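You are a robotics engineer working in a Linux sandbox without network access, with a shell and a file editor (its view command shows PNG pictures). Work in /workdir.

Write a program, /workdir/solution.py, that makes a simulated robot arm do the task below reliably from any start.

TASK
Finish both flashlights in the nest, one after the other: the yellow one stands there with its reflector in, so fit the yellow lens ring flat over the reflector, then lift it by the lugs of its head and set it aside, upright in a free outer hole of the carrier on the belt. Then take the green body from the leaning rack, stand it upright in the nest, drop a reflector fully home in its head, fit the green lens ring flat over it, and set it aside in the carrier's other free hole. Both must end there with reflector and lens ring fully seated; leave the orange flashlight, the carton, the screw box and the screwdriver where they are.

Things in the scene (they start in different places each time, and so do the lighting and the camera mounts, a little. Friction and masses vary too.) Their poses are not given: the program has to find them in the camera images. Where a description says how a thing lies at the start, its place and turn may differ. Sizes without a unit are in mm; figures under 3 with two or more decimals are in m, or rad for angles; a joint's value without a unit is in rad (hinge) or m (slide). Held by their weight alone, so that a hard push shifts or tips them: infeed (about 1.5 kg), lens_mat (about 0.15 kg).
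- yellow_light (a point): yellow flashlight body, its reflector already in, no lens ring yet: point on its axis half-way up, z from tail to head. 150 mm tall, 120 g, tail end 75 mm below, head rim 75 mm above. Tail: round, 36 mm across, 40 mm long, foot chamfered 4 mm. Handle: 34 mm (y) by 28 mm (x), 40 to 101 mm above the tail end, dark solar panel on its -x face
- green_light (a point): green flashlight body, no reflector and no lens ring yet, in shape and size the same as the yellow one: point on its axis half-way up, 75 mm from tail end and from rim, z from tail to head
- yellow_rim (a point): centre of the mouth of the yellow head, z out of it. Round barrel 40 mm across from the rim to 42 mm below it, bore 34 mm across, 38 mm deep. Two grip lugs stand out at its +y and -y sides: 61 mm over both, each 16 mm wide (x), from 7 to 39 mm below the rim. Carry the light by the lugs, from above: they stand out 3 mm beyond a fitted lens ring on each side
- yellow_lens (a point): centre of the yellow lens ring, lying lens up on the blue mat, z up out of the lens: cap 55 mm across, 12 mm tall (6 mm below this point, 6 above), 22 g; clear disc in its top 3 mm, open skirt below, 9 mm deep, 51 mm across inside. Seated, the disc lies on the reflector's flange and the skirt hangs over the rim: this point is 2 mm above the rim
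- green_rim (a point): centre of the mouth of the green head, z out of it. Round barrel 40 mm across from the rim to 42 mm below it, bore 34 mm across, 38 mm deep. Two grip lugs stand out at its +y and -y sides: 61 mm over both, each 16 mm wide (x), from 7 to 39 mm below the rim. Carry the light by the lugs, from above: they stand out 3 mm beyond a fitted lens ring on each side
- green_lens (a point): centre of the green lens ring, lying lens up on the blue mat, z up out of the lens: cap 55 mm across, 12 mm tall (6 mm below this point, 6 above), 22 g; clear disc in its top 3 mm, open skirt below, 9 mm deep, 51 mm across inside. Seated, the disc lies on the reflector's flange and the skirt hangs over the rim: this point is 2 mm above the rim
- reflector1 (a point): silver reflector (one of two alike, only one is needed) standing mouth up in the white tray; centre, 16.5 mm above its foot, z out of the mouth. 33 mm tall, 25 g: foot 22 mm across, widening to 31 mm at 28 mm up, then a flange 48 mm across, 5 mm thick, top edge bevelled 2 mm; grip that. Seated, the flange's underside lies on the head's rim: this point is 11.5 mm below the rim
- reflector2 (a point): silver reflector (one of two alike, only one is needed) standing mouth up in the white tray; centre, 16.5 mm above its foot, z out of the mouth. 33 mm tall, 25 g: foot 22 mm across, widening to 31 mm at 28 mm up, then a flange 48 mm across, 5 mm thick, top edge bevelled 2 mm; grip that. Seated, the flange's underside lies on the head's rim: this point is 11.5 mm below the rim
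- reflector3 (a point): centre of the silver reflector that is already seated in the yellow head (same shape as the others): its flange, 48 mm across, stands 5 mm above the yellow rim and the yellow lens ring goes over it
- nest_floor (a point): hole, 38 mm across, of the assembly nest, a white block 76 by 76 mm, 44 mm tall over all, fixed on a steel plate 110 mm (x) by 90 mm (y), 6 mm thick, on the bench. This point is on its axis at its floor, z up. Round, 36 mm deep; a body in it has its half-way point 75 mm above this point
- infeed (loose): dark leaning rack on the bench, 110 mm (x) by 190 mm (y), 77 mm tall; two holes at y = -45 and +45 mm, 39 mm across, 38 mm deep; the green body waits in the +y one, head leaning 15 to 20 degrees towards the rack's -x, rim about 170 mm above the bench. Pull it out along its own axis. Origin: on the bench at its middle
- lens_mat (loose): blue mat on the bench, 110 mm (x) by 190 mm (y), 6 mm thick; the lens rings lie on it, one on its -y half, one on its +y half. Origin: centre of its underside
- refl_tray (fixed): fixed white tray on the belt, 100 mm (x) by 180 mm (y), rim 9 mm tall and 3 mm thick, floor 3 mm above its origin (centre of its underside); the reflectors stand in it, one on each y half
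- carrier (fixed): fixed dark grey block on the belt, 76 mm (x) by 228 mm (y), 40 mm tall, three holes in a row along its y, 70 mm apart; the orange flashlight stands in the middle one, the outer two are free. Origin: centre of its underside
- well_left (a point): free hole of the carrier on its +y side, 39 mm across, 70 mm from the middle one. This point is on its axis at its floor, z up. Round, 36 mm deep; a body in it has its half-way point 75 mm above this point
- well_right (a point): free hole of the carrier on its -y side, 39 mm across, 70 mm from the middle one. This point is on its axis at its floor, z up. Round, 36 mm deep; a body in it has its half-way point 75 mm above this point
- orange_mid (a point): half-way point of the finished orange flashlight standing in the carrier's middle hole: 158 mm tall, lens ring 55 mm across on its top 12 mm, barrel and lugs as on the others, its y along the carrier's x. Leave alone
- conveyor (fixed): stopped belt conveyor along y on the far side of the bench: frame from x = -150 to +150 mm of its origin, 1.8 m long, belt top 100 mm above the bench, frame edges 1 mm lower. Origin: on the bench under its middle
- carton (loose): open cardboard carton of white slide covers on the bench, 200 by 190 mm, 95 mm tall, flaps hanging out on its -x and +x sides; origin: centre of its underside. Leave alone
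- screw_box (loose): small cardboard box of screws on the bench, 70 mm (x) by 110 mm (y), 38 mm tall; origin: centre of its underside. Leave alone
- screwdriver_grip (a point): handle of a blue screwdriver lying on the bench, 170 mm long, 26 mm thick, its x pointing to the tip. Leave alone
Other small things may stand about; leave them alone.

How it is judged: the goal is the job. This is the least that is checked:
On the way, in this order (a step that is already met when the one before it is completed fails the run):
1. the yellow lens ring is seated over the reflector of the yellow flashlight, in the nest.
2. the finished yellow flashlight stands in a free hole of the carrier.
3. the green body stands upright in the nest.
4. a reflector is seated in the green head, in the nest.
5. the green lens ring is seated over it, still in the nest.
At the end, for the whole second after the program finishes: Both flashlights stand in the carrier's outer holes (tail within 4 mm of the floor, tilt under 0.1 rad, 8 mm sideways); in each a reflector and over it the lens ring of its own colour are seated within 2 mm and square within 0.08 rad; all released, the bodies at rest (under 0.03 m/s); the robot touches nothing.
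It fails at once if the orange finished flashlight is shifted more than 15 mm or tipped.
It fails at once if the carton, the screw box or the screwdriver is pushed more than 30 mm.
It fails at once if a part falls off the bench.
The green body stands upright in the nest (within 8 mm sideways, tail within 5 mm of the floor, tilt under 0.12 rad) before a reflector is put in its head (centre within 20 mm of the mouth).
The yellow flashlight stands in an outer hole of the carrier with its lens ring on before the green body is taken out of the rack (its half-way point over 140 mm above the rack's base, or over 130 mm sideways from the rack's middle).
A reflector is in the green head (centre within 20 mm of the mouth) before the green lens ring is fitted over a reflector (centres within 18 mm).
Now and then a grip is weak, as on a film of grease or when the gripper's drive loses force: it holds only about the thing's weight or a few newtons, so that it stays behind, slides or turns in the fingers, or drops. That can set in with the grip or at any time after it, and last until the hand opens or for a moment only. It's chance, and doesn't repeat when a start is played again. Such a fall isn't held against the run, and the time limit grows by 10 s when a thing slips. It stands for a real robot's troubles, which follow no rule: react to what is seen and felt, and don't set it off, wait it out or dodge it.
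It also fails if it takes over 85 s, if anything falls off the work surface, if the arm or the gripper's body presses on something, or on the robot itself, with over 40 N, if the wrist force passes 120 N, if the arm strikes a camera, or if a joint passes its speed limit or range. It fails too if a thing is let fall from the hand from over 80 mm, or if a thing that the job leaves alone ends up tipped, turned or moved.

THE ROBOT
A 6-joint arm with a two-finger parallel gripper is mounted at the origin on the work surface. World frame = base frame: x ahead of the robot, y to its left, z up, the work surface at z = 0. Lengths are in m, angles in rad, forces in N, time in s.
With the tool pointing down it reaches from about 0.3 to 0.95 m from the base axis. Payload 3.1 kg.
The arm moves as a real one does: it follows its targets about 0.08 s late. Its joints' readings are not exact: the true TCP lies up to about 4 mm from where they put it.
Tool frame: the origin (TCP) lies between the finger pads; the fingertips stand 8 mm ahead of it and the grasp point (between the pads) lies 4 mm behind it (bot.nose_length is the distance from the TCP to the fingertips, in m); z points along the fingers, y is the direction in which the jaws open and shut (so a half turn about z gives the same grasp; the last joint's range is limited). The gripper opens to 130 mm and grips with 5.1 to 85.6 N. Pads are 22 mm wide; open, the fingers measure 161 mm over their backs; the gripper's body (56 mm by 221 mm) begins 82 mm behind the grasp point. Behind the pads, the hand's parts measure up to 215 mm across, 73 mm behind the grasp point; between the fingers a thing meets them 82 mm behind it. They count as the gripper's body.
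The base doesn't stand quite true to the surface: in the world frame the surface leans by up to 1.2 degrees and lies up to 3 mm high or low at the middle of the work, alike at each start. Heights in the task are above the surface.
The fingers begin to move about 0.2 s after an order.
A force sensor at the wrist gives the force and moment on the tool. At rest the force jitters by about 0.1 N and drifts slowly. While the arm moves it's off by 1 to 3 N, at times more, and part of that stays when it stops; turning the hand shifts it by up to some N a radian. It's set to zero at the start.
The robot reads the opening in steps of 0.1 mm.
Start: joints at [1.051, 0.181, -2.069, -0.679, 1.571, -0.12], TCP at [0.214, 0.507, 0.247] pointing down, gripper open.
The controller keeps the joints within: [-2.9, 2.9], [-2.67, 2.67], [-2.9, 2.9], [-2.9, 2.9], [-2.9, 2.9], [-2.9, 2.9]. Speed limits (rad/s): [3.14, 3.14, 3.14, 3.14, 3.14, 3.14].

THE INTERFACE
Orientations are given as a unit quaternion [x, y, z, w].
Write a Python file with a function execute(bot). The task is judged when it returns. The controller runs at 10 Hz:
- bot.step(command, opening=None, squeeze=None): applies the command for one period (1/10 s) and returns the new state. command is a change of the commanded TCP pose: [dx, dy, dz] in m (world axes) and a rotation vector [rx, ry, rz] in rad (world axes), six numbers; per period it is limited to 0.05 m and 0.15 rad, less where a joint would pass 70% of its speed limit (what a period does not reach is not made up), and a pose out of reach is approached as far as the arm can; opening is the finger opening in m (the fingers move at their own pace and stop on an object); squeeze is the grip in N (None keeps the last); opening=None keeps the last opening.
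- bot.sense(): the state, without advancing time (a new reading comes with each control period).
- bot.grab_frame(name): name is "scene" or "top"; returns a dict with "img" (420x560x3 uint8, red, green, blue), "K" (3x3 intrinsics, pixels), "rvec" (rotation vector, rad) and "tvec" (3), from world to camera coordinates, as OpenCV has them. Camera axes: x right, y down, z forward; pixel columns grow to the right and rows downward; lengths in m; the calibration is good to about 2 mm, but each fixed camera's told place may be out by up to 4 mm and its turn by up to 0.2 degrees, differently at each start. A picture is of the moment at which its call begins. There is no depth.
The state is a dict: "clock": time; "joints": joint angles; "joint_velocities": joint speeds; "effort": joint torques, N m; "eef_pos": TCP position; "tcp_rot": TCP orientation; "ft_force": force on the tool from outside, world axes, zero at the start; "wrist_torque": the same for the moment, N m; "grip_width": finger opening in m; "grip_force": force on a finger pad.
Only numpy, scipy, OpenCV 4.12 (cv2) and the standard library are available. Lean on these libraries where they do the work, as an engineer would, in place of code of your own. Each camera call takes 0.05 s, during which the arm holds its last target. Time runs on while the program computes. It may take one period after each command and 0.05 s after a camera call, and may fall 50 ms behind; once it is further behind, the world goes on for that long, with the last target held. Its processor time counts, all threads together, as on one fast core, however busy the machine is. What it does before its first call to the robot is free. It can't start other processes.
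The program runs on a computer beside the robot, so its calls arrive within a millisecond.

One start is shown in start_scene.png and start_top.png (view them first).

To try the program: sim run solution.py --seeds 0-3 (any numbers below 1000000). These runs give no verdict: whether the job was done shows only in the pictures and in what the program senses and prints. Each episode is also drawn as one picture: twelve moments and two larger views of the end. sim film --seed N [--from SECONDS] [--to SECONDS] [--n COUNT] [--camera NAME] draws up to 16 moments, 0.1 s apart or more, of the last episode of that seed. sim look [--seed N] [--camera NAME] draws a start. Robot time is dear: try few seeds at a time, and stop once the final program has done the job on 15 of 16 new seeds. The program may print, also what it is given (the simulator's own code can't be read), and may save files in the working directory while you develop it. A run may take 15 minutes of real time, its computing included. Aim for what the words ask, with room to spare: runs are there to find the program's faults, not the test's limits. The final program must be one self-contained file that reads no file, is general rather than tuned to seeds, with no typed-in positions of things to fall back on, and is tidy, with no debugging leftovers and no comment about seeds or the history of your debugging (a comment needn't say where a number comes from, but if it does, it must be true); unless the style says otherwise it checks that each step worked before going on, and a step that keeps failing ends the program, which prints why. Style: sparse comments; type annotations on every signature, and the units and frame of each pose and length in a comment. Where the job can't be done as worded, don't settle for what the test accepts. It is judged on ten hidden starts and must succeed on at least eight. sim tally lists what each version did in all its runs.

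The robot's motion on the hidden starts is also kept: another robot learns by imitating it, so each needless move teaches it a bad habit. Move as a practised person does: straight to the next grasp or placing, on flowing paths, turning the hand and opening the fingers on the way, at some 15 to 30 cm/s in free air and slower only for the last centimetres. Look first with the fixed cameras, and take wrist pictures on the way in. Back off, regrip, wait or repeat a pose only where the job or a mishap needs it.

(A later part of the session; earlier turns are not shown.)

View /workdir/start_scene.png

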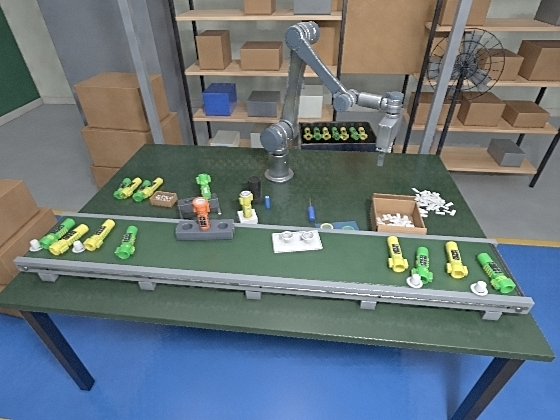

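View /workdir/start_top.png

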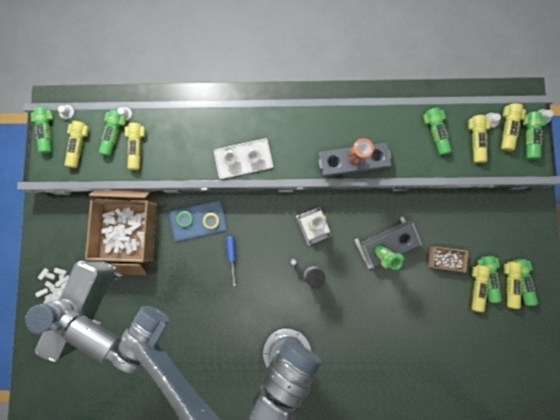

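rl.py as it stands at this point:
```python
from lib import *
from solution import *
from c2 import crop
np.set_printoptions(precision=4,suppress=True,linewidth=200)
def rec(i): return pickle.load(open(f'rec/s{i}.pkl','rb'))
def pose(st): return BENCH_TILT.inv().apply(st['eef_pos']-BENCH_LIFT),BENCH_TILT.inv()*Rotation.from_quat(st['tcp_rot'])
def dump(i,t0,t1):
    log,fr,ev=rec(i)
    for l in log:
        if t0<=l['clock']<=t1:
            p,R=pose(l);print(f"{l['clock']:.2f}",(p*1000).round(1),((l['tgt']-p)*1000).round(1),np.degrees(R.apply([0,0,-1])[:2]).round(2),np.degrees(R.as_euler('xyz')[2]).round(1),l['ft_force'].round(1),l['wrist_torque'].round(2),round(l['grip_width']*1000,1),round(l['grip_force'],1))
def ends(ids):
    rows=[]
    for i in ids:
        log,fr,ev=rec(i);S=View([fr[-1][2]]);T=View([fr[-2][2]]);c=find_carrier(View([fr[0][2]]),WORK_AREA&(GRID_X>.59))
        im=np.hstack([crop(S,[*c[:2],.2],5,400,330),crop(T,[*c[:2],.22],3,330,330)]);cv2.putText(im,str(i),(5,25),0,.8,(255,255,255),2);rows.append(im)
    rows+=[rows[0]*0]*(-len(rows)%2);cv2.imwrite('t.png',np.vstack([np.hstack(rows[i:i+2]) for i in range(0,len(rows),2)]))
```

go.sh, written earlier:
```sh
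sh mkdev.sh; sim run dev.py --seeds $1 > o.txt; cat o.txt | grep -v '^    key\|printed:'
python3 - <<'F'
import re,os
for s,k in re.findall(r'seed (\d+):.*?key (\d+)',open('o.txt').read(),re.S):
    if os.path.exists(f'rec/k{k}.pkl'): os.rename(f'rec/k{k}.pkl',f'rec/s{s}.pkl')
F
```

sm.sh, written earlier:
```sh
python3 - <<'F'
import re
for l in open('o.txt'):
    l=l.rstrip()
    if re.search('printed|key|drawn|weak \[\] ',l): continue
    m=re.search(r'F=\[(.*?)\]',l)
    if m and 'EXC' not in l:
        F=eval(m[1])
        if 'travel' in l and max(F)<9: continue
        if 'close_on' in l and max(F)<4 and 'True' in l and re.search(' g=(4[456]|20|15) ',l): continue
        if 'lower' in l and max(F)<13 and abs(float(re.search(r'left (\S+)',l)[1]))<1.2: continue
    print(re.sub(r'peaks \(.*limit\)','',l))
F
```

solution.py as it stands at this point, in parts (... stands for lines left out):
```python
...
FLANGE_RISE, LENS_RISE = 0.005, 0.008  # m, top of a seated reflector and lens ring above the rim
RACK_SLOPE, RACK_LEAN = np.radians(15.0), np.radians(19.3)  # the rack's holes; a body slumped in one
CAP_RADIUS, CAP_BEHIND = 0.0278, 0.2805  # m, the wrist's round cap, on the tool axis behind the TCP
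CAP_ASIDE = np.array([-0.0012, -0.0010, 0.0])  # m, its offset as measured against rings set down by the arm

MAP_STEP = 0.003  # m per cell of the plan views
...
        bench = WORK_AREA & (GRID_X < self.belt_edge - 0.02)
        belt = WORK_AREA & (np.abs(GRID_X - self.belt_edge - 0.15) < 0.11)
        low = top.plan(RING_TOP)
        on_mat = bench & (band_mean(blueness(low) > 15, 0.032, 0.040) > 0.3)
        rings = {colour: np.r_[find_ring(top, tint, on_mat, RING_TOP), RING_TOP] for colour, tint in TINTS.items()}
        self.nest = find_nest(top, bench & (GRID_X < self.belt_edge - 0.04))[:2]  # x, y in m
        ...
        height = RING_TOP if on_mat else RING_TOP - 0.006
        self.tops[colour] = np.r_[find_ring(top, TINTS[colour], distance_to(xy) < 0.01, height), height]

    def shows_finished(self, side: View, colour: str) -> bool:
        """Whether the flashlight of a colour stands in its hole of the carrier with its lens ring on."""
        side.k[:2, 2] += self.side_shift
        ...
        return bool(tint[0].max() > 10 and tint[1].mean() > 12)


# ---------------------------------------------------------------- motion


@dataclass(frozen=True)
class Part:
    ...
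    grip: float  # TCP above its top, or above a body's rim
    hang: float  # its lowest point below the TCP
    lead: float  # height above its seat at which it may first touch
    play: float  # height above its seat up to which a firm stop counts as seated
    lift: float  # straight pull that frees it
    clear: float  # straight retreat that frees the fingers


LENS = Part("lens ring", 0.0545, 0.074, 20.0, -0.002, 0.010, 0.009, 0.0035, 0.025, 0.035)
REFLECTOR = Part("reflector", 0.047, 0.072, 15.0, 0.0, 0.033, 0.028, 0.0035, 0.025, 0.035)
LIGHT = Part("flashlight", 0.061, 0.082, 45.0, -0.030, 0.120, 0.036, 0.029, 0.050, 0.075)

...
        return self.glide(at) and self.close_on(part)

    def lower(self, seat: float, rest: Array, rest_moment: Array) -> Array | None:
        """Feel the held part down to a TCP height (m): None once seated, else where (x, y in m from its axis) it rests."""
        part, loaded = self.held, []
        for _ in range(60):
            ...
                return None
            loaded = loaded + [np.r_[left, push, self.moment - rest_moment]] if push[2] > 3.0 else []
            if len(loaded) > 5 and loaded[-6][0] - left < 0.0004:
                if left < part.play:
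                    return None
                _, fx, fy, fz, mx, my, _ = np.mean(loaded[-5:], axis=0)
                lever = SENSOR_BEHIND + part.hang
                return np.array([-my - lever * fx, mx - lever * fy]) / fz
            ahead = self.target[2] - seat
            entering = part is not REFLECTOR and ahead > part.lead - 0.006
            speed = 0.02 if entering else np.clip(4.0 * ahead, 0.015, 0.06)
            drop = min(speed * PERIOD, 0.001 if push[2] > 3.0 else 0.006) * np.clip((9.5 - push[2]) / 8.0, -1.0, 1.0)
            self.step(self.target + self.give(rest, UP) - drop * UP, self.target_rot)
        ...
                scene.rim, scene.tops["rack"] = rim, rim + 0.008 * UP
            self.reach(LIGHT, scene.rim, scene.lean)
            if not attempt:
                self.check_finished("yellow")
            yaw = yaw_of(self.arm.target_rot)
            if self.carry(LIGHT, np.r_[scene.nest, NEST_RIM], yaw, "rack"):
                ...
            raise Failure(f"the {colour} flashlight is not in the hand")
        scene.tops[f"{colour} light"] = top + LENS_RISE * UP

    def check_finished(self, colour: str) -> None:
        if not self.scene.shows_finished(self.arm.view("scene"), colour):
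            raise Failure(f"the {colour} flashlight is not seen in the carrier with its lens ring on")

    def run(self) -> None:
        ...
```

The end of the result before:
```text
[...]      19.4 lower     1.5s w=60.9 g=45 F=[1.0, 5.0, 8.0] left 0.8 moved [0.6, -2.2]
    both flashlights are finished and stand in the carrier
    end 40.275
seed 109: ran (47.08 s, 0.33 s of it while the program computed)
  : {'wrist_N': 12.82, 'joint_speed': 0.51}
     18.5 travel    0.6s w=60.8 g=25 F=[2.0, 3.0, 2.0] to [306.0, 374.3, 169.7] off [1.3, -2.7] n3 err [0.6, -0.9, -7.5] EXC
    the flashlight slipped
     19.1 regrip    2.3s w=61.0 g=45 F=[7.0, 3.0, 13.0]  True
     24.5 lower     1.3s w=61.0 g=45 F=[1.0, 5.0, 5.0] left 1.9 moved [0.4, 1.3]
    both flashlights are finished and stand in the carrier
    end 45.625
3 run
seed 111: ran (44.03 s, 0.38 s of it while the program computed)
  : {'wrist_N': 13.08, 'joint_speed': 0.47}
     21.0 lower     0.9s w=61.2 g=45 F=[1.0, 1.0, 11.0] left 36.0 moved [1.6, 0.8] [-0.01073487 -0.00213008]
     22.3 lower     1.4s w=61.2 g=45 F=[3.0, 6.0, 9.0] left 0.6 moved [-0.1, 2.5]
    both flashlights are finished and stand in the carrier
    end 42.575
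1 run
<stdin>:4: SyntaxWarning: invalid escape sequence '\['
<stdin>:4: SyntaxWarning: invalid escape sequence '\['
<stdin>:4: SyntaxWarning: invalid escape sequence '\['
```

```bash
cd /workdir; cat > ck.py <<'E'
from rl import *
import sys
rows=[]
for i in sys.argv[1:]:
    log,fr,ev=rec(i);s=Scene(View([f[2] for f in fr[:2]]),View([f[2] for f in fr[2:4]]));near,far=sorted(placed(WELLS,s.carrier),key=lambda w:np.linalg.norm(w[:2]-s.tray[:2]));o=[]
    k=[j for j in range(4,len(fr)) if fr[j][0]=='scene'][0]
    for c,w,f in(('yellow',far,fr[k]),('green',near,fr[-1]),('yellow',far,fr[2]),('green',near,fr[2])):
        v=View([f[2]]);v.k[:2,2]+=s.side_shift
        ring = [[0.0, y, z] for y in (-0.023, 0.023) for z in (-0.004, -0.001)];handle = [[0.014, 0.0, z] for z in np.linspace(-0.11, -0.07, 4)]
        P=w+.262*UP+np.array([ring,handle]);t=TINTS[c](v.sample(P));o.append((round(t[0].max()),round(t[1].mean())))
        if f is fr[k]: rows.append(crop(v,w+.2*UP,8,300,400,[q+circle(.001) for q in P.reshape(-1,3)]))
    print(i,o,s.side_shift)
cv2.imwrite('t.png',np.hstack(rows[:6]))
E
python3 ck.py 107 102 101 108 109 111 100 103 104 105 106 110; python3 -c "
from rl import *
dump(102,5.9,8.3)"
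```

View /workdir/t.png

```text
107 [(6, 43), (3, -2), (-35, -9), (3, -1)] [0.9451 0.4554]
102 [(44, 50), (48, 44), (-3, -13), (26, 8)] [-0.2508 -1.3717]
101 [(51, 50), (35, 44), (-22, -13), (7, 1)] [ 0.3098 -0.1908]
108 [(60, 76), (51, 71), (28, -17), (5, 0)] [ 1.3158 -1.7816]
109 [(44, 42), (38, 31), (-5, -10), (14, 0)] [ 2.9977 -0.0312]
111 [(48, 44), (38, 39), (-3, -12), (15, -1)] [ 1.872  -0.2903]
100 [(50, 45), (44, 42), (-4, -15), (17, 0)] [ 1.6675 -0.7011]
103 [(43, 52), (29, 39), (1, -17), (22, 0)] [-2.5615 -0.2713]
104 [(49, 39), (36, 40), (-4, -12), (9, 4)] [-0.071   0.6373]
105 [(50, 67), (52, 67), (-1, -15), (42, -1)] [-1.4413 -2.5806]
106 [(45, 43), (52, 49), (-54, -16), (23, 2)] [ 0.557  -0.6114]
110 [(56, 56), (54, 49), (-5, -16), (16, 4)] [0.7397 2.2956]
5.92 [458.9 -40.1 192.8] [-0.7 -2.1 -4.7] [-0.01  0.15] -0.0 [ 0.6 -0.8  0.3] [ 0.02  0.   -0.01] 54.9 19.6
6.03 [457.5 -42.3 186.2] [ 0.2 -0.2 -3.7] [0.04 0.11] -0.0 [ 0.1  0.1 -0.5] [-0.02  0.01  0.  ] 54.9 19.6
6.12 [457.3 -42.6 180.7] [ 0.3  0.  -2.7] [0.05 0.06] -0.1 [ 0.5  0.1 -0.5] [ 0.01  0.   -0.  ] 54.9 19.6
6.22 [457.2 -42.5 177. ] [ 0.4 -0.  -1. ] [0.06 0.03] -0.1 [ 0.   0.5 -0.3] [ 0.02 -0.   -0.  ] 54.9 19.6
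6.33 [457.5 -42.5 175.1] [ 0.2 -0.  -1.1] [0.01 0.03] -0.1 [ 0.4  0.4 -0.1] [ 0.02 -0.   -0.01] 54.9 19.6
6.42 [457.5 -42.5 173.1] [ 0.1 -0.1 -1.2] [-0.    0.02] -0.1 [ 0.4  0.3 -0.3] [ 0.01 -0.01 -0.  ] 54.9 19.6
6.53 [458.2 -41.3 171.5] [-0.6 -1.2 -1.6] [-0.15 -0.26] -0.1 [ 0.4 -0.5  2.6] [0.09 0.02 0.  ] 54.9 19.7
6.62 [458.  -41.  169.9] [-0.4 -1.5 -0.7] [-0.11 -0.24] -0.0 [0.5 0.8 1.8] [ 0.15 -0.08 -0.01] 54.9 20.0
6.72 [458.2 -41.4 168.8] [-0.6 -1.1 -1.5] [-0.14 -0.14] -0.0 [0.7 0.7 3.3] [ 0.16 -0.09  0.  ] 54.9 20.0
6.83 [458.  -41.6 167.3] [-0.4 -1.  -0.7] [-0.09 -0.1 ] -0.0 [0.6 0.9 3. ] [ 0.17 -0.15 -0.  ] 54.8 20.0
6.92 [458.4 -41.5 167. ] [-0.8 -1.1 -1.1] [-0.17 -0.04] 0.0 [0.1 1.  7.1] [0.21 0.02 0.01] 54.8 20.0
7.03 [458.9 -41.6 167. ] [-1.2 -1.  -1.3] [-0.26 -0.01] 0.0 [-0.1  1.   8.7] [0.23 0.09 0.  ] 54.8 20.0
7.12 [458.9 -41.6 167. ] [-1.3 -1.  -0.3] [-0.27 -0.01] 0.0 [-0.  1.  9.] [ 0.22  0.09 -0.01] 54.8 20.0
7.22 [458.9 -41.5 167. ] [-1.3 -1.  -0.3] [-0.27 -0.01] 0.0 [-0.1  1.1  9. ] [0.24 0.1  0.01] 54.8 20.0
7.33 [457.6 -42.  165.9] [ 0.  -0.6  0.8] [-0.01 -0.02] -0.0 [1.3 0.5 0.7] [ 0.02 -0.07  0.01] 72.9 0.0
7.42 [457.1 -42.9 164.7] [ 0.5  0.4 -1.7] [ 0.08 -0.  ] -0.2 [0.6 0.7 0.1] [-0.01 -0.    0.01] 80.9 0.0
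7.53 [457.3 -43.7 159.5] [ 0.3  1.2 -6.2] [0.03 0.23] -0.1 [0.6 0.8 0.6] [ 0.02 -0.02 -0.  ] 81.8 0.0
7.62 [457.2 -42.9 149. ] [ 0.3  0.3 -7.7] [0.04 0.05] -0.1 [0.5 0.4 0. ] [ 0.03 -0.01  0.  ] 82.0 0.0
7.72 [456.8 -42.9 137.6] [ 0.7  0.3 -5.9] [ 0.13 -0.03] -0.2 [-0.1  0.7 -0.7] [ 0.02  0.01 -0.  ] 82.0 0.0
7.83 [456.3 -43.2 129.7] [ 1.2  0.7 -1.7] [0.23 0.06] -0.2 [ 0.2  0.3 -0.8] [ 0.04  0.02 -0.  ] 82.0 0.0
7.92 [456.7 -43.3 127.5] [0.8 0.7 0.5] [0.14 0.08] -0.2 [ 0.2  0.5 -0.4] [0.02 0.   0.01] 82.0 0.0
8.03 [457.2 -43.2 127.8] [0.3 0.6 0.2] [0.03 0.06] -0.2 [0.5 0.6 0.1] [ 0.02 -0.01 -0.  ] 82.0 0.0
8.12 [457.5 -42.5 127.8] [ 0.1 -0.1  0.2] [-0.02 -0.12] -0.2 [0.8 2.5 0.5] [ 0.4  -0.04 -0.01] 63.4 0.3
8.22 [457.4 -42.4 127.8] [ 0.2 -0.   0.2] [-0.01 -0.06] -0.1 [ 0.4  0.6 -0.3] [ 0.02 -0.04  0.  ] 61.0 44.8
```

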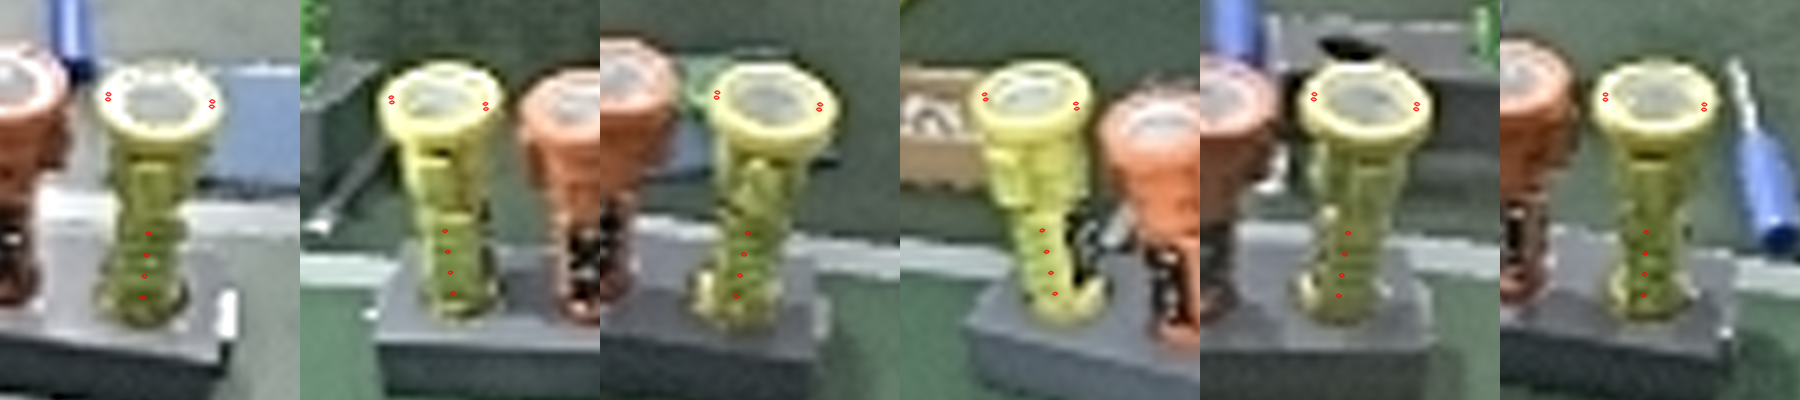

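```bash
cd /workdir; python3 - <<'E'
s=open('solution.py').read()
a=s.index("    def shows_finished(");b=s.index("\n\n# ---------------------------------------------------------------- motion")
s=s[:a]+'''    def shows_in_carrier(self, side: View, colour: str) -> bool:
        """Whether the side camera shows the flashlight of a colour standing where it was put."""
        side.k[:2, 2] += self.side_shift
        handle = np.array([[[0.014, 0.0, z] for z in np.linspace(-0.11, -0.07, 4)]])  # m from the centre of its top
        return bool(TINTS[colour](side.sample(self.tops[f"{colour} light"] + handle)).mean() > 12)
'''+s[b:]
s=s.replace("shows_finished","shows_in_carrier").replace("check_finished","check_in_carrier").replace("is not seen in the carrier with its lens ring on","is not seen standing in the carrier")
s=s.replace('''                if left < part.play:
                    return None
                _, fx, fy, fz, mx, my, _ = np.mean(loaded[-5:], axis=0)
                lever = SENSOR_BEHIND + part.hang
                return np.array([-my - lever * fx, mx - lever * fy]) / fz
''','''                _, fx, fy, fz, mx, my, _ = np.mean(loaded[-5:], axis=0)
                lever = SENSOR_BEHIND + part.hang
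                contact = np.array([-my - lever * fx, mx - lever * fy]) / fz
                on_edge = part is LENS and left > 0.0035 and np.linalg.norm(contact) > 0.012
                return contact if left > part.play or on_edge else None
''')
s=s.replace("0.010, 0.009, 0.0035,","0.010, 0.009, 0.0075,").replace("0.033, 0.028, 0.0035,","0.033, 0.028, 0.008,")
s=s.replace("play: float  # height above its seat up to which a firm stop counts as seated","play: float  # how far it may have slid in the fingers, and so stop early, and still be seated")
s=s.replace('''        """Feel the held part down to a TCP height (m): None once seated, else where (x, y in m from its axis) it rests."""''','''        """Feel the held part down to a TCP height (m).

        Returns None once it is seated, else where it has landed (x, y in m from its axis).
        """''')
s=s.replace("# m, its offset as measured against rings set down by the arm","# m, how far from that axis it appears")
s=s.replace("on_mat = bench & (band_mean","on_mat = (GRID_X < self.belt_edge) & (band_mean")
open('solution.py','w').write(s)
E
sed -i 's/check_finished/check_in_carrier/' fake.py; awk 'length>120{print FILENAME": "FNR}' solution.py; sed -n '1,60p;290,700p' solution.py
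```

```bash
cd /workdir; sed -i "s/if 'lower' in l and not 17/if 'lower' in l and not 17/; s/'printed|key|drawn|weak/r'printed|key|drawn|weak/" sm.sh; sh go.sh 14-15 >/dev/null; sh sm.sh; sh go.sh 107 >/dev/null; sh sm.sh; python3 -c "
from rl import *
log,fr,ev=rec(15)
for n,a,b in ev:
    if n=='close_on' and .05<log[b-1]['grip_width']<.058: dump(15,log[a-4]['clock'],log[b+1]['clock']);print()"
```

```text
"""Finish two flashlights in the nest and stand them in the carrier.

Lengths are in m, angles in rad, forces in N. Unless a comment says otherwise, poses are in the
bench frame: the base frame tilted and lifted so that the bench top is z = 0.
"""
from __future__ import annotations

from dataclasses import dataclass
from typing import Any, Callable, Sequence

import cv2
import numpy as np
from scipy.optimize import least_squares
from scipy.spatial.transform import Rotation, Slerp
from scipy.special import expit

Array = np.ndarray
Solid = np.ndarray  # corner points (m) of a convex shape
cv2.setNumThreads(1)

BENCH_TILT = Rotation.from_rotvec([-0.0085, 0.0108, 0.0])  # bench to base frame, measured by touch
BENCH_LIFT = np.array([0.0, 0.0, 0.0019])  # m, bench origin in the base frame, measured by touch
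UP = np.array([0.0, 0.0, 1.0])
PERIOD = 0.1  # s

# Heights above the bench, m.
BELT = 0.100
RING_TOP = 0.018
FLANGE_TOP = 0.136
NEST_TOP, NEST_FLOOR = 0.044, 0.008
WELL_TOP, WELL_FLOOR = 0.140, 0.104
NEST_RIM, WELL_RIM = 0.158, 0.254  # of a body standing there

FLANGE_RISE, LENS_RISE = 0.005, 0.008  # m, top of a seated reflector and lens ring above the rim
RACK_SLOPE, RACK_LEAN = np.radians(15.0), np.radians(19.3)  # the rack's holes; a body slumped in one
CAP_RADIUS, CAP_BEHIND = 0.0278, 0.2805  # m, the wrist's round cap, on the tool axis behind the TCP
CAP_ASIDE = np.array([-0.0012, -0.0010, 0.0])  # m, how far from that axis it appears

MAP_STEP = 0.003  # m per cell of the plan views
MAP_X = np.arange(0.18, 0.88, MAP_STEP)  # m, the part of the bench that is mapped
MAP_Y = np.arange(-0.60, 0.60, MAP_STEP)
GRID_X, GRID_Y = np.meshgrid(MAP_X, MAP_Y, indexing="ij")
WORK_AREA = np.abs(GRID_Y) < 0.49


class Failure(Exception):
    """The job cannot be completed."""


class Slipped(Exception):
    """The fingers have lost their hold on the part."""


# ---------------------------------------------------------------- shapes


def circle(radius: float, z: float = 0.0, n: int = 16) -> Solid:
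    a = np.arange(n) * 2 * np.pi / n
    return np.c_[radius * np.cos(a), radius * np.sin(a), np.full(n, z)]

    return fit_pose(top, TRAY, fit_pose(top, TRAY, xy, np.arange(-1.5, 1.6, 0.25)), np.arange(-1.5, 1.6, 0.1))


def find_green_body(top: View, allowed: Array) -> tuple[Array, Array]:
    """Rim centre (m) and rotation matrix of the green body in the rack."""
    plan = top.plan(RACK_RIM[2])
    tint = greenness(plan)
    near = distance_to(peak(band_mean(tint, 0.0, 0.024), allowed, 20.0, "green body")) < 0.04
    lit = tint + plan[..., 1] / 2
    ridge = band_mean(lit, 0.016, 0.021) - (band_mean(lit, 0.0, 0.013) + band_mean(lit, 0.025, 0.030)) / 2
    xy = peak(ridge, near, 0.0, "green body's rim")
    about_rim = [s - RACK_RIM * [1, 1, 0] for s in RACK] + [s @ leaning(RACK_LEAN).T + RACK_RIM * UP for s in BODY]
    pose = fit_pose(top, about_rim, xy, np.arange(-0.9, 0.91, 0.15))
    lean = turn(pose[2]) @ leaning(RACK_LEAN)

    def head(p: Array) -> list[Solid]:
        return [s @ (lean @ turn(p[2])).T + [p[0], p[1], RACK_RIM[2]] for s in BODY]

    x, y, spin = refine(top, head, np.r_[pose[:2], 0.0])
    return np.array([x, y, RACK_RIM[2]]), lean @ turn(spin)


def flange_score(view: View, centre: Array) -> Array:
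    """How well a reflector's two round edges show, on a 1 mm grid within 30 mm of centre (m)."""
    x, y = np.mgrid[-60:61, -60:61] * 0.001
    grey = cv2.GaussianBlur(brightness(view.sample(centre + np.dstack([x, y, 0 * x]))), (0, 0), 1.0)
    gx, gy = np.gradient(grey)
    size = np.hypot(gx, gy) + 1e-3
    u, v = np.mgrid[-28:29, -28:29].astype(np.float32)
    r = np.hypot(u, v) + 1e-3
    edges = sum(np.exp(-((r - radius) / 1.1) ** 2) / radius for radius in (15.5, 23.0)) / r ** 2
    terms = ((gx * gx, u * u), (2 * gx * gy, u * v), (gy * gy, v * v))  # squared radial gradient
    return sum(cv2.filter2D(g / (size * (size + 2)), -1, k * edges) for g, k in terms)[30:-30, 30:-30]


def find_reflectors(views: Sequence[View], tray: Array) -> list[Array]:
    """Centres (x, y in m) of the two reflectors, first the one on which the views agree better."""
    def best(score: Array) -> Array:
        return (np.array(np.unravel_index(np.argmax(score), score.shape)) - 30) * 0.001

    found = []
    for side in (-0.045, 0.045):
        centre = placed(np.array([0.0, side, FLANGE_TOP]), tray)
        scores = [flange_score(view, centre) for view in views]
        found.append((np.linalg.norm(best(scores[0]) - best(scores[1])), centre[:2] + best(sum(scores))))
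    return [xy for _, xy in sorted(found, key=lambda item: item[0])]


def find_cardboard(top: View) -> Array:
    """Heights (m) of the carton and the screw box on the map grid."""
    brown = band_mean(redness(top.plan(0.095)) > 15, 0.0, 0.009) > 0.4
    _, labels, stats, _ = cv2.connectedComponentsWithStats(brown.astype(np.uint8))
    return brown * np.where(stats[:, cv2.CC_STAT_HEIGHT] * MAP_STEP > 0.15, 0.097, 0.040)[labels]


def cap_offset(top: View, tcp: Array, rot: Rotation) -> Array | None:
    """Where the top camera sees the wrist cap, less where a TCP reading (m) puts it: x, y in m."""
    cap = tcp - CAP_BEHIND * rot.apply(UP) + CAP_ASIDE
    rays, radii = rot.apply(circle(1.0, n=48)), np.arange(-0.016, 0.0161, 0.0005)
    colour = np.median(top.sample((cap + 0.010 * rays)[None])[0], axis=0)
    if blueness(colour) < 8:
        return None
    shift = np.zeros(3)
    for reach in (0.012, 0.005, 0.003):
        profile = top.sample(cap + shift + rays[:, None] * (CAP_RADIUS + radii)[:, None])
        unlike = np.linalg.norm(profile - colour, axis=2)
        rise = np.gradient(np.minimum(unlike, 30.0) if reach > 0.01 else unlike, axis=1) * (np.abs(radii) < reach)
        weight = np.maximum(rise - 0.6 * rise.max(axis=1, keepdims=True), 0) + 1e-9
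        edge = weight @ radii / weight.sum(axis=1)
        fit = least_squares(lambda p: rays[:, :2] @ p[:2] + p[2] - edge * 1000, np.zeros(3), loss="cauchy", f_scale=0.7)
        shift[:2] += fit.x[:2] / 1000
    return shift[:2] if np.median(np.abs(fit.fun)) < 1.0 and np.linalg.norm(shift) < 0.016 else None


class Scene:
    """Where things are, as the top camera sees them."""

    def __init__(self, top: View, side: View) -> None:
        self.belt_edge = find_belt_edge(top)  # m
        bench = WORK_AREA & (GRID_X < self.belt_edge - 0.02)
        belt = WORK_AREA & (np.abs(GRID_X - self.belt_edge - 0.15) < 0.11)
        low = top.plan(RING_TOP)
        on_mat = (GRID_X < self.belt_edge) & (band_mean(blueness(low) > 15, 0.032, 0.040) > 0.3)
        rings = {colour: np.r_[find_ring(top, tint, on_mat, RING_TOP), RING_TOP] for colour, tint in TINTS.items()}
        self.nest = find_nest(top, bench & (GRID_X < self.belt_edge - 0.04))[:2]  # x, y in m
        self.lug_yaw = find_lug_yaw(top, np.r_[self.nest, NEST_RIM])
        self.rim, self.lean = find_green_body(top, bench & (distance_to(rings["green"]) > 0.08))  # m, matrix
        self.carrier, self.tray = find_carrier(top, belt), find_tray(top, belt)  # x, y in m, yaw
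        middle = np.r_[self.carrier[:2], WELL_TOP]
        from_side = np.r_[refine(side, drawing(CARRIER), self.carrier)[:2], WELL_TOP]
        self.side_shift = side.project(from_side) - side.project(middle)  # px, makes the two cameras agree
        side.k[:2, 2] += self.side_shift
        self.reflectors = find_reflectors([top, side], self.tray)  # x, y in m

        rack = self.rim + 0.03 * self.lean[:, 0] - 0.045 * self.lean[:, 1]
        self.ground = np.max([  # m, height of what stays put, on the map grid
            find_cardboard(top), BELT * (GRID_X > self.belt_edge), WELL_TOP * (GRID_X > self.belt_edge + 0.02),
            0.080 * (distance_to(rack) < 0.10), NEST_TOP * (distance_to(self.nest) < 0.055),
            0.028 * (blueness(low) > 75)], axis=0)
        self.tops = {  # m, centre of the top of each loose part
            "orange": np.r_[self.carrier[:2], WELL_RIM + LENS_RISE], "nest": np.r_[self.nest, NEST_RIM + LENS_RISE],
            "rack": self.rim + 0.008 * UP, **rings}

    def obstacles(self, but: str = "") -> Array:
        """Points (m) on top of everything known, but one loose part."""
        ground = np.dstack([GRID_X, GRID_Y, self.ground])[::2, ::2].reshape(-1, 3)
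        parts = [top + circle(r) for name, top in self.tops.items() if name != but for r in (0.0, 0.015, 0.029)]
        return np.concatenate([ground[ground[:, 2] > 0], *parts])

    def find_dropped_ring(self, top: View, colour: str, near: Array) -> None:
        """Look for a lens ring that fell at a place (m) and note where it lies."""
        allowed = (distance_to(near) < 0.25) & (self.ground < 0.03)
        for name, part in self.tops.items():
            allowed &= (distance_to(part) > 0.05) | (name == colour)
        xy = find_ring(top, TINTS[colour], allowed, RING_TOP)
        on_mat = np.mean(blueness(top.sample((np.r_[xy, 0.006] + circle(0.036))[None])) > 15) > 0.5
        height = RING_TOP if on_mat else RING_TOP - 0.006
        self.tops[colour] = np.r_[find_ring(top, TINTS[colour], distance_to(xy) < 0.01, height), height]

    def shows_in_carrier(self, side: View, colour: str) -> bool:
        """Whether the side camera shows the flashlight of a colour standing where it was put."""
        side.k[:2, 2] += self.side_shift
        handle = np.array([[[0.014, 0.0, z] for z in np.linspace(-0.11, -0.07, 4)]])  # m from the centre of its top
        return bool(TINTS[colour](side.sample(self.tops[f"{colour} light"] + handle)).mean() > 12)


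# ---------------------------------------------------------------- motion


@dataclass(frozen=True)
class Part:
    """How a part is handled; lengths in m."""

    name: str
    width: float  # between the pads
    opening: float  # to pass over it
    squeeze: float  # N
    grip: float  # TCP above its top, or above a body's rim
    hang: float  # its lowest point below the TCP
    lead: float  # height above its seat at which it may first touch
    play: float  # how far it may have slid in the fingers, and so stop early, and still be seated
    lift: float  # straight pull that frees it
    clear: float  # straight retreat that frees the fingers


LENS = Part("lens ring", 0.0545, 0.074, 20.0, -0.002, 0.010, 0.009, 0.0075, 0.025, 0.035)
REFLECTOR = Part("reflector", 0.047, 0.072, 15.0, 0.0, 0.033, 0.028, 0.008, 0.025, 0.035)
LIGHT = Part("flashlight", 0.061, 0.082, 45.0, -0.030, 0.120, 0.036, 0.029, 0.050, 0.075)

START_TCP = np.array([0.2142, 0.5065, 0.2467])  # m, base frame: the controller's target at the start
CRUISE, TURN_RATE = 0.28, 1.1  # m/s, rad/s
SENSOR_BEHIND = 0.200  # m, from the TCP to the point about which the wrist moment is given
YAW_RANGE = 1.78  # rad either way, keeps the last joint off its limits
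TRIES = 4


def yaw_of(rot: Rotation) -> float:
    x, y, _ = rot.apply([1.0, 0.0, 0.0])
    return float(np.arctan2(y, x))


def upper_hull(x: Array, y: Array) -> list[int]:
    """Indices of the points that a string pulled over them would touch."""
    hull: list[int] = []
    for i in range(len(x)):
        while len(hull) > 1 and ((y[hull[-1]] - y[hull[-2]]) * (x[i] - x[hull[-2]])
                                 <= (y[i] - y[hull[-2]]) * (x[hull[-1]] - x[hull[-2]]) + 1e-9):
            hull.pop()
        hull.append(i)
    return hull


def route(corners: Array, hang: float, obstacles: Array) -> Array:
    """TCP waypoints (m) over some corners (m), arched so that the hand and a load hanging by hang (m) go clear."""
    along = np.r_[0.0, np.cumsum(np.linalg.norm(np.diff(corners[:, :2], axis=0), axis=1) + 1e-6)]
    s = np.union1d(np.linspace(0.0, along[-1], 25), along)
    path = np.column_stack([np.interp(s, along, corners[:, i]) for i in range(3)])
    gap = np.hypot(path[:, :1] - obstacles[:, 0], path[:, 1:2] - obstacles[:, 1])
    below = np.select([gap < 0.034, gap < 0.070, gap < 0.140], [hang, min(hang, 0.033), -0.069], -np.inf)
    unmapped = np.minimum(0.15 + hang, np.minimum(corners[0, 2] + s, corners[-1, 2] + s[-1] - s))
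    need = np.maximum((obstacles[:, 2] + below).max(axis=1) + 0.028, unmapped)
    need[[0, -1]] = np.maximum(need[[0, -1]], corners[[0, -1], 2])
    hull = upper_hull(s, need)
    path[:, 2] = np.interp(s, s[hull], need[hull])
    return path


def smoothed(ticks: Array, times: Array, values: Array) -> Array:
    """A piecewise linear course at some ticks (s), with its corners rounded over half a second."""
    window = np.hanning(15)[1:-1]
    return np.interp(ticks[:, None] + np.linspace(-0.25, 0.25, 13), times, values) @ window / window.sum()


class Arm:
    """The robot, commanded in the bench frame."""

    def __init__(self, bot: Any) -> None:
        self.bot = bot
        state = bot.sense()
        joints = state["joints"]
        self.read(state)
        self.target = BENCH_TILT.inv().apply(START_TCP - BENCH_LIFT)  # m, commanded TCP
        self.target_rot = BENCH_TILT.inv() * Rotation.from_euler("xz", [np.pi, joints[0] - joints[5]])
        self.held: Part | None = None
        self.leave = 0.0  # m, straight way out along the tool axis that the next move begins with
        self.sightings: list[tuple[Array, Array]] = []  # TCP place and the top camera's offset there, x, y in m

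    def read(self, state: dict[str, Any]) -> None:
        self.pos = BENCH_TILT.inv().apply(state["eef_pos"] - BENCH_LIFT)  # m, TCP
        self.rot = BENCH_TILT.inv() * Rotation.from_quat(state["tcp_rot"])
        self.force, self.moment = BENCH_TILT.inv().apply([state["ft_force"], state["wrist_torque"]])
        self.width, self.grip = state["grip_width"], state["grip_force"]

    def step(self, pos: Array, rot: Rotation, opening: float | None = None, squeeze: float | None = None) -> None:
        """Command a TCP pose (m) and finger opening (m) for one period."""
        change = BENCH_TILT.apply([pos - self.target, (rot * self.target_rot.inv()).as_rotvec()])
        self.target, self.target_rot = pos, rot
        self.read(self.bot.step(change.ravel(), opening, squeeze))
        if np.linalg.norm(self.force) > 80.0:
            raise Failure("the hand has run into something")
        if self.held and self.width < self.held.width - 0.003:
            raise Slipped

    def view(self, camera: str, count: int = 1) -> View:
        return View([self.bot.grab_frame(camera) for _ in range(count)])

    def sight_hand(self) -> None:
        """Measure by how much the top camera and the joints disagree here, if the cap faces up."""
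        if self.rot.apply(UP)[2] > -0.99:
            return
        offset = cap_offset(self.view("top"), self.pos, self.rot)
        if offset is not None:
            self.sightings.append((self.pos[:2], offset))

    def aim(self, seen: Array) -> Array:
        """The TCP reading (m) that puts the hand where the top camera shows a point (m)."""
        if not self.sightings:
            return seen
        places, offsets = map(np.array, zip(*self.sightings))
        weights = (np.sum((places - seen[:2]) ** 2, axis=1) + 0.15 ** 2) ** -2
        return seen - np.r_[np.average(offsets, axis=0, weights=weights), 0.0]

    def facing(self, upright: Array) -> Rotation:
        """Of the two tool rotations that grip a part with this rotation matrix, the nearer one within range."""
        options = [Rotation.from_matrix(upright * flip) for flip in ([1, -1, -1], [-1, 1, -1])]
        return min((rot for rot in options if abs(yaw_of(rot)) <= YAW_RANGE),
                   key=lambda rot: abs(yaw_of(rot) - yaw_of(self.target_rot)))

    def give(self, rest: Array, axis: Array) -> Array:
        """A step (m) across an axis that yields to the force beyond rest."""
        push = self.force - rest
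        push -= axis * (push @ axis)
        size = np.linalg.norm(push) + 1e-9
        return push / size * np.clip((size - 1.0) * 0.00015, 0.0, 0.0015)

    def travel(self, seen: Array, rot: Rotation, obstacles: Array, opening: float | None = None,
               via: Sequence[Array] = ()) -> None:
        """One flowing move to a seen point (m): out along the tool axis, over, and in along it again.

        The hand is sighted on the way in. With a part in hand it arrives still moving slowly, ready to seat it.
        """
        part, out, back = self.held, -self.target_rot.apply(UP), -rot.apply(UP)
        if part:
            out = (out + 0.15 * UP) / np.linalg.norm(out + 0.15 * UP)  # a slumped body leans more than its hole
        goal = self.aim(seen)
        free, over_goal = self.target + self.leave * out, goal + (0.030 if part else 0.055) * back
        arch = route(np.array([free, *via, over_goal]), part.hang if part else 0.008, obstacles)
        points = np.vstack([self.target, free, arch, over_goal, goal + 0.018 * back, goal])
        speeds = np.r_[0.09 if part else 0.2, np.full(len(arch) + 1, CRUISE), 0.12, 0.055]
        spans = np.linalg.norm(np.diff(points, axis=0), axis=1) / speeds + 1e-6
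        spans[2:-3] *= max(1.0, (rot * self.target_rot.inv()).magnitude() / TURN_RATE / spans[2:-3].sum())
        times = np.r_[0.0, np.cumsum(spans)]
        freed, closing_in, end = times[1], times[-2] - 0.12, times[-1]

        ticks = np.arange(-PERIOD, end + (0.0 if part else 0.25), PERIOD)
        turned = np.clip(smoothed(ticks, times[[2, -4]], np.array([0.0, 1.0])), 0.0, 1.0)
        rots = Slerp([0.0, 1.0], Rotation.concatenate([self.target_rot, rot]))(turned)
        points, times = np.vstack([points, goal - (0.02 if part else 0.0) * back]), np.r_[times, end + 1.0]
        path = np.column_stack([smoothed(ticks, times, column) for column in points.T])

        nudge, wanted, rest, sighted = np.zeros(3), np.zeros(3), self.force, False
        for tick, point, point_rot in zip(ticks, path, rots):
            if part and tick < freed:
                if self.grip < 0.8 * part.squeeze:
                    raise Slipped
                nudge = nudge + self.give(rest, out)
            else:
                nudge = nudge + 0.7 * (wanted - nudge)
            self.step(point + nudge, point_rot, opening if tick > freed else None)
            if sighted and (self.force - rest) @ back > 6.0:
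                self.step(self.pos + 0.003 * back, rot)  # touched early: ease off
                self.step(self.target, rot)
                return
            if not sighted and tick > closing_in:
                self.sight_hand()
                wanted, rest, sighted = self.aim(seen) - goal, self.force, True

    def glide(self, goal: Array, pace: float = 0.10, opening: float | None = None) -> bool:
        """A short straight move to a TCP reading (m) at a mean pace (m/s); False if it is stopped by a touch."""
        start, rest = self.target, self.force
        count = int(np.linalg.norm(goal - start) / (pace * PERIOD)) + 2
        for share in (1 - np.cos(np.linspace(0, np.pi, count + 1)[1:])) / 2:
            self.step(start + share * (goal - start), self.target_rot, opening)
            if goal[2] < start[2] and self.force[2] - rest[2] > 5.0:
                self.step(self.pos, self.target_rot)
                return False
        return True

    def close_on(self, part: Part) -> bool:
        """Grip, yielding sideways to a part that cannot move; True if the width is the part's."""
        axis, rest = self.target_rot.apply(UP), self.force
        for tick in range(12):
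            before = self.width
            self.step(self.target + self.give(rest, axis), self.target_rot, 0.0, part.squeeze)
            if tick > 2 and (before - self.width < 0.0005 or self.width < part.width - 0.01):
                break
        if not -0.002 < self.width - part.width < 0.004:
            self.release(part, part.opening)
            return False
        self.held, self.leave = part, part.lift
        return True

    def release(self, part: Part, opening: float) -> None:
        """Take the load off and open the fingers to a width (m)."""
        self.held, self.leave = None, part.clear
        unloaded = np.r_[self.target[:2], max(self.target[2], self.pos[2] - 0.0003)]
        for _ in range(10):
            self.step(unloaded, self.target_rot, opening)
            if self.width > opening - 0.010:
                return
        raise Failure("the fingers do not open")

    def regrip(self, part: Part, at: Array, rot: Rotation) -> bool:
        """After a slip, set down what is still held and grip afresh at a TCP pose (m) just below."""
        self.held = None
        if self.width > 0.04:
            self.glide(at, 0.04)
        self.release(part, part.opening)
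        self.step(self.target, rot)
        return self.glide(at) and self.close_on(part)

    def lower(self, seat: float, rest: Array, rest_moment: Array) -> Array | None:
        """Feel the held part down to a TCP height (m).

        Returns None once it is seated, else where it has landed (x, y in m from its axis).
        """
        part, loaded = self.held, []
        for _ in range(60):
            left, push = self.pos[2] - seat, self.force - rest
            if left < 0.003 and push[2] > 3.0 or left < -0.004:
                return None
            loaded = loaded + [np.r_[left, push, self.moment - rest_moment]] if push[2] > 3.0 else []
            if len(loaded) > 5 and loaded[-6][0] - left < 0.0004:
                _, fx, fy, fz, mx, my, _ = np.mean(loaded[-5:], axis=0)
                lever = SENSOR_BEHIND + part.hang
                contact = np.array([-my - lever * fx, mx - lever * fy]) / fz
                on_edge = part is LENS and left > 0.0035 and np.linalg.norm(contact) > 0.012
                return contact if left > part.play or on_edge else None
            ahead = self.target[2] - seat
            entering = part is not REFLECTOR and ahead > part.lead - 0.006
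            speed = 0.02 if entering else np.clip(4.0 * ahead, 0.015, 0.06)
            drop = min(speed * PERIOD, 0.001 if push[2] > 3.0 else 0.006) * np.clip((9.5 - push[2]) / 8.0, -1.0, 1.0)
            self.step(self.target + self.give(rest, UP) - drop * UP, self.target_rot)
        raise Failure(f"the {part.name} never reaches its seat")

    def seat(self, height: float) -> None:
        """Seat the held part with the TCP at a height (m); if it lands on an edge, try the next likeliest place."""
        part, rest, rest_moment, centre = self.held, self.force, self.moment, self.target[:2]
        offsets = np.dstack(np.mgrid[-16:17, -16:17]) * 0.001  # m, where the opening may be
        belief, tried = (1 + np.sum(offsets ** 2, axis=2) / 0.006 ** 2) ** -2.5, np.zeros(2)
        for _ in range(14):
            edge = self.lower(height, rest, rest_moment)
            if edge is None:
                return
            away = offsets - tried
            distance = np.linalg.norm(away, axis=2) + 1e-6
            belief *= expit((distance - 0.0038) / 0.0005) * (1 - 0.7 * (away @ edge) / distance / np.linalg.norm(edge))
            tried = offsets.reshape(-1, 2)[np.argmax(cv2.GaussianBlur(belief, (0, 0), 2.0))]
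            above = max(self.pos[2], height + part.lead) + 0.002
            self.glide(np.r_[self.target[:2], above])
            self.glide(np.r_[centre + tried, above])
        raise Failure(f"the {part.name} does not go in")


# ---------------------------------------------------------------- the job


class Job:
    def __init__(self, bot: Any) -> None:
        self.arm = Arm(bot)
        self.scene = Scene(self.arm.view("top", 2), self.arm.view("scene", 2))
        self.across = self.scene.carrier[2] + np.pi / 2  # the yaw that keeps the fingers out of the carrier's row

    def free_yaw(self, part: Part, top: Array, name: str, liked: float) -> float:
        """The yaw near liked at which fingers and hand have room round a part whose top is at a place (m)."""
        points = self.scene.obstacles(but=name) - top
        points = points[np.hypot(*points[:, :2].T) < 0.16]

        def room(yaw: float, half: Array, above: float) -> float:
            outside = np.abs(points[points[:, 2] > above] @ turn(yaw))[:, :2] - half
            return float(outside.max(axis=1).min(initial=1.0))

        def cost(yaw: float) -> float:
            fingers = room(yaw, np.array([0.012, part.opening / 2 + 0.016]), -0.012)
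            slides = room(yaw, np.array([0.028, part.opening / 2 + 0.043]), 0.058)
            body = room(yaw, np.array([0.028, 0.111]), 0.070)
            turning = abs(yaw - yaw_of(self.arm.target_rot)) + 1.2 * abs(np.arcsin(np.sin(yaw - liked)))
            return turning + np.dot([400, 400, 200], np.maximum(0.0, [0.010 - fingers, 0.015 - slides, 0.015 - body]))

        return float(min(np.arange(-1.75, 1.76, 0.05), key=cost))
```

```text
seed 14: ran (45.88 s, 0.33 s of it while the program computed)
  : {'wrist_N': 10.42, 'joint_speed': 0.39}
     22.4 lower     1.5s w=60.9 g=45 F=[1.0, 5.0, 5.0] left 0.5 moved [0.4, 2.4]
    both flashlights are finished and stand in the carrier
    weak [(5.2, 3)] [(5.2, 3)] 1
    end 44.4333
seed 15: ran (42.54 s, 0.29 s of it while the program computed)
  : {'wrist_N': 15.52, 'joint_speed': 0.48}
     18.7 lower     1.6s w=61.2 g=45 F=[5.0, 2.0, 15.0] left 0.1 moved [1.1, 0.6]
     33.3 lower     1.1s w=55.4 g=20 F=[1.0, 1.0, 10.0] left -2.1 moved [1.3, 0.4]
    both flashlights are finished and stand in the carrier
    end 41.0917
2 run
seed 107: ran (42.85 s, 0.2 s of it while the program computed)
  : {'wrist_N': 12.34, 'joint_speed': 0.54}
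      7.7 travel    0.1s w=61.0 g=7 F=[1.0, 1.0, 0.0] to [430.4, -15.7, 127.8] off [1.4, -2.8] n2 err [-0.1, 2.2, -1.1] EXC
    the flashlight slipped
      8.6 close_on  0.5s w=61.0 g=45 F=[0.0, 5.0, 3.0] moved [-0.0, 0.6, 0.0] True
      7.8 regrip    1.3s w=61.0 g=45 F=[1.0, 4.0, 2.0]  True
     20.6 lower     1.5s w=60.8 g=45 F=[2.0, 1.0, 12.0] left -0.1 moved [1.1, 0.6]
    both flashlights are finished and stand in the carrier
    weak [(7.8, 7)] [(8.2, 7)] 5
    end 41.4
1 run
2.74 [478.7 291.4  24.2] [-0.2  0.3 -3.2] [0.   0.05] -6.0 [ 0.6 -1.3  0.3] [ 0.05  0.02 -0.05] 74.0 0.0
2.84 [478.6 291.1  19.8] [-0.2  0.6 -2. ] [-0.01  0.07] -5.9 [ 0.7 -1.6  0.1] [ 0.06  0.02 -0.06] 74.0 0.0
2.94 [478.5 291.3  17.1] [-0.1  0.4 -0.8] [0.01 0.02] -5.9 [ 0.9 -1.6  0. ] [ 0.05  0.01 -0.04] 74.0 0.0
3.04 [478.5 291.3  16.1] [-0.1  0.3 -0.1] [-0.    0.01] -5.9 [ 0.8 -1.7  0.4] [ 0.05  0.01 -0.05] 74.0 0.0
3.14 [478.6 291.4  15.9] [-0.2  0.3  0.1] [-0.02 -0.  ] -5.9 [ 1.  -1.6  0.3] [ 0.06  0.01 -0.05] 74.0 0.0
3.24 [478.6 291.4  15.9] [-0.2  0.3  0.1] [-0.02 -0.  ] -5.9 [ 0.9 -1.6  0.1] [ 0.05  0.01 -0.06] 74.0 0.0
3.34 [478.6 291.4  15.9] [-0.2  0.3  0.1] [-0.02 -0.  ] -5.9 [ 0.4 -1.5  0.8] [ 0.02  0.05 -0.06] 55.7 19.0
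3.44 [478.6 291.4  15.9] [-0.2  0.2  0.1] [-0.02 -0.01] -5.9 [ 0.9 -1.5  0.5] [ 0.04  0.01 -0.06] 55.1 20.0
3.54 [478.6 291.4  15.9] [-0.2  0.2  0.1] [-0.03  0.01] -5.9 [ 0.9 -1.8  0.5] [ 0.06 -0.01 -0.06] 55.1 20.0
3.64 [478.6 291.4  15.9] [-0.2  0.2  1. ] [-0.04  0.03] -5.8 [ 0.7 -1.6  0.6] [ 0.03  0.   -0.05] 55.1 20.0
3.74 [478.2 291.5  16.6] [0.2 0.1 3.3] [0.02 0.03] -5.8 [ 0.5 -1.4 -0.1] [ 0.05  0.02 -0.05] 55.1 20.0

29.89 [457.5 398.   23.5] [-0.5  0.4 -3.2] [-0.04  0.05] 88.6 [-0.6 -0.   0.2] [ 0.01 -0.01  0.02] 74.0 0.0
29.99 [457.5 397.9  19.2] [-0.5  0.5 -1.9] [-0.03  0.06] 88.6 [-0.8  0.4  0.4] [ 0.   -0.02  0.02] 74.0 0.0
30.09 [457.4 397.9  16.8] [-0.4  0.5 -0.6] [-0.02  0.05] 88.6 [-0.7  0.2 -0. ] [ 0.01 -0.01  0.02] 74.0 0.0
30.19 [457.4 398.   16. ] [-0.4  0.4 -0. ] [-0.02  0.02] 88.6 [-0.7  0.1  0.4] [ 0.02 -0.02 -0.  ] 74.0 0.0
30.29 [457.3 398.2  15.9] [-0.2  0.1  0.1] [-0.03  0.01] 88.7 [-0.5  0.4  0.5] [ 0.02 -0.   -0.  ] 74.0 0.0
30.39 [457.1 398.4  15.9] [-0.1 -0.   0.1] [-0.02 -0.  ] 88.7 [-0.6  0.2  0.5] [ 0.01 -0.02  0.01] 74.0 0.0
30.49 [457.  398.5  15.9] [ 0.  -0.1  0.1] [-0.02  0.  ] 88.7 [-1.1 -0.1  1.1] [-0.03  0.05  0.01] 55.8 20.4
30.59 [457.  398.5  15.9] [ 0.  -0.1  0.1] [-0.03  0.01] 88.7 [-0.5  0.3  0.5] [ 0.01 -0.02  0.03] 55.2 20.0
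30.69 [457.  398.5  15.9] [ 0.  -0.2  0.1] [-0.02  0.  ] 88.7 [-0.6  0.2  0.5] [ 0.01 -0.01  0.01] 55.2 20.0
30.79 [457.  398.6  15.9] [ 0.1 -0.2  1. ] [-0.02 -0.  ] 88.7 [-0.7  0.2  0.5] [ 0.01 -0.03  0.02] 55.2 20.0
30.89 [456.8 398.4  16.4] [ 0.2 -0.   3.4] [0.02 0.02] 88.7 [-0.7  0.1  0.1] [ 0.01 -0.01  0.02] 55.2 20.0
```

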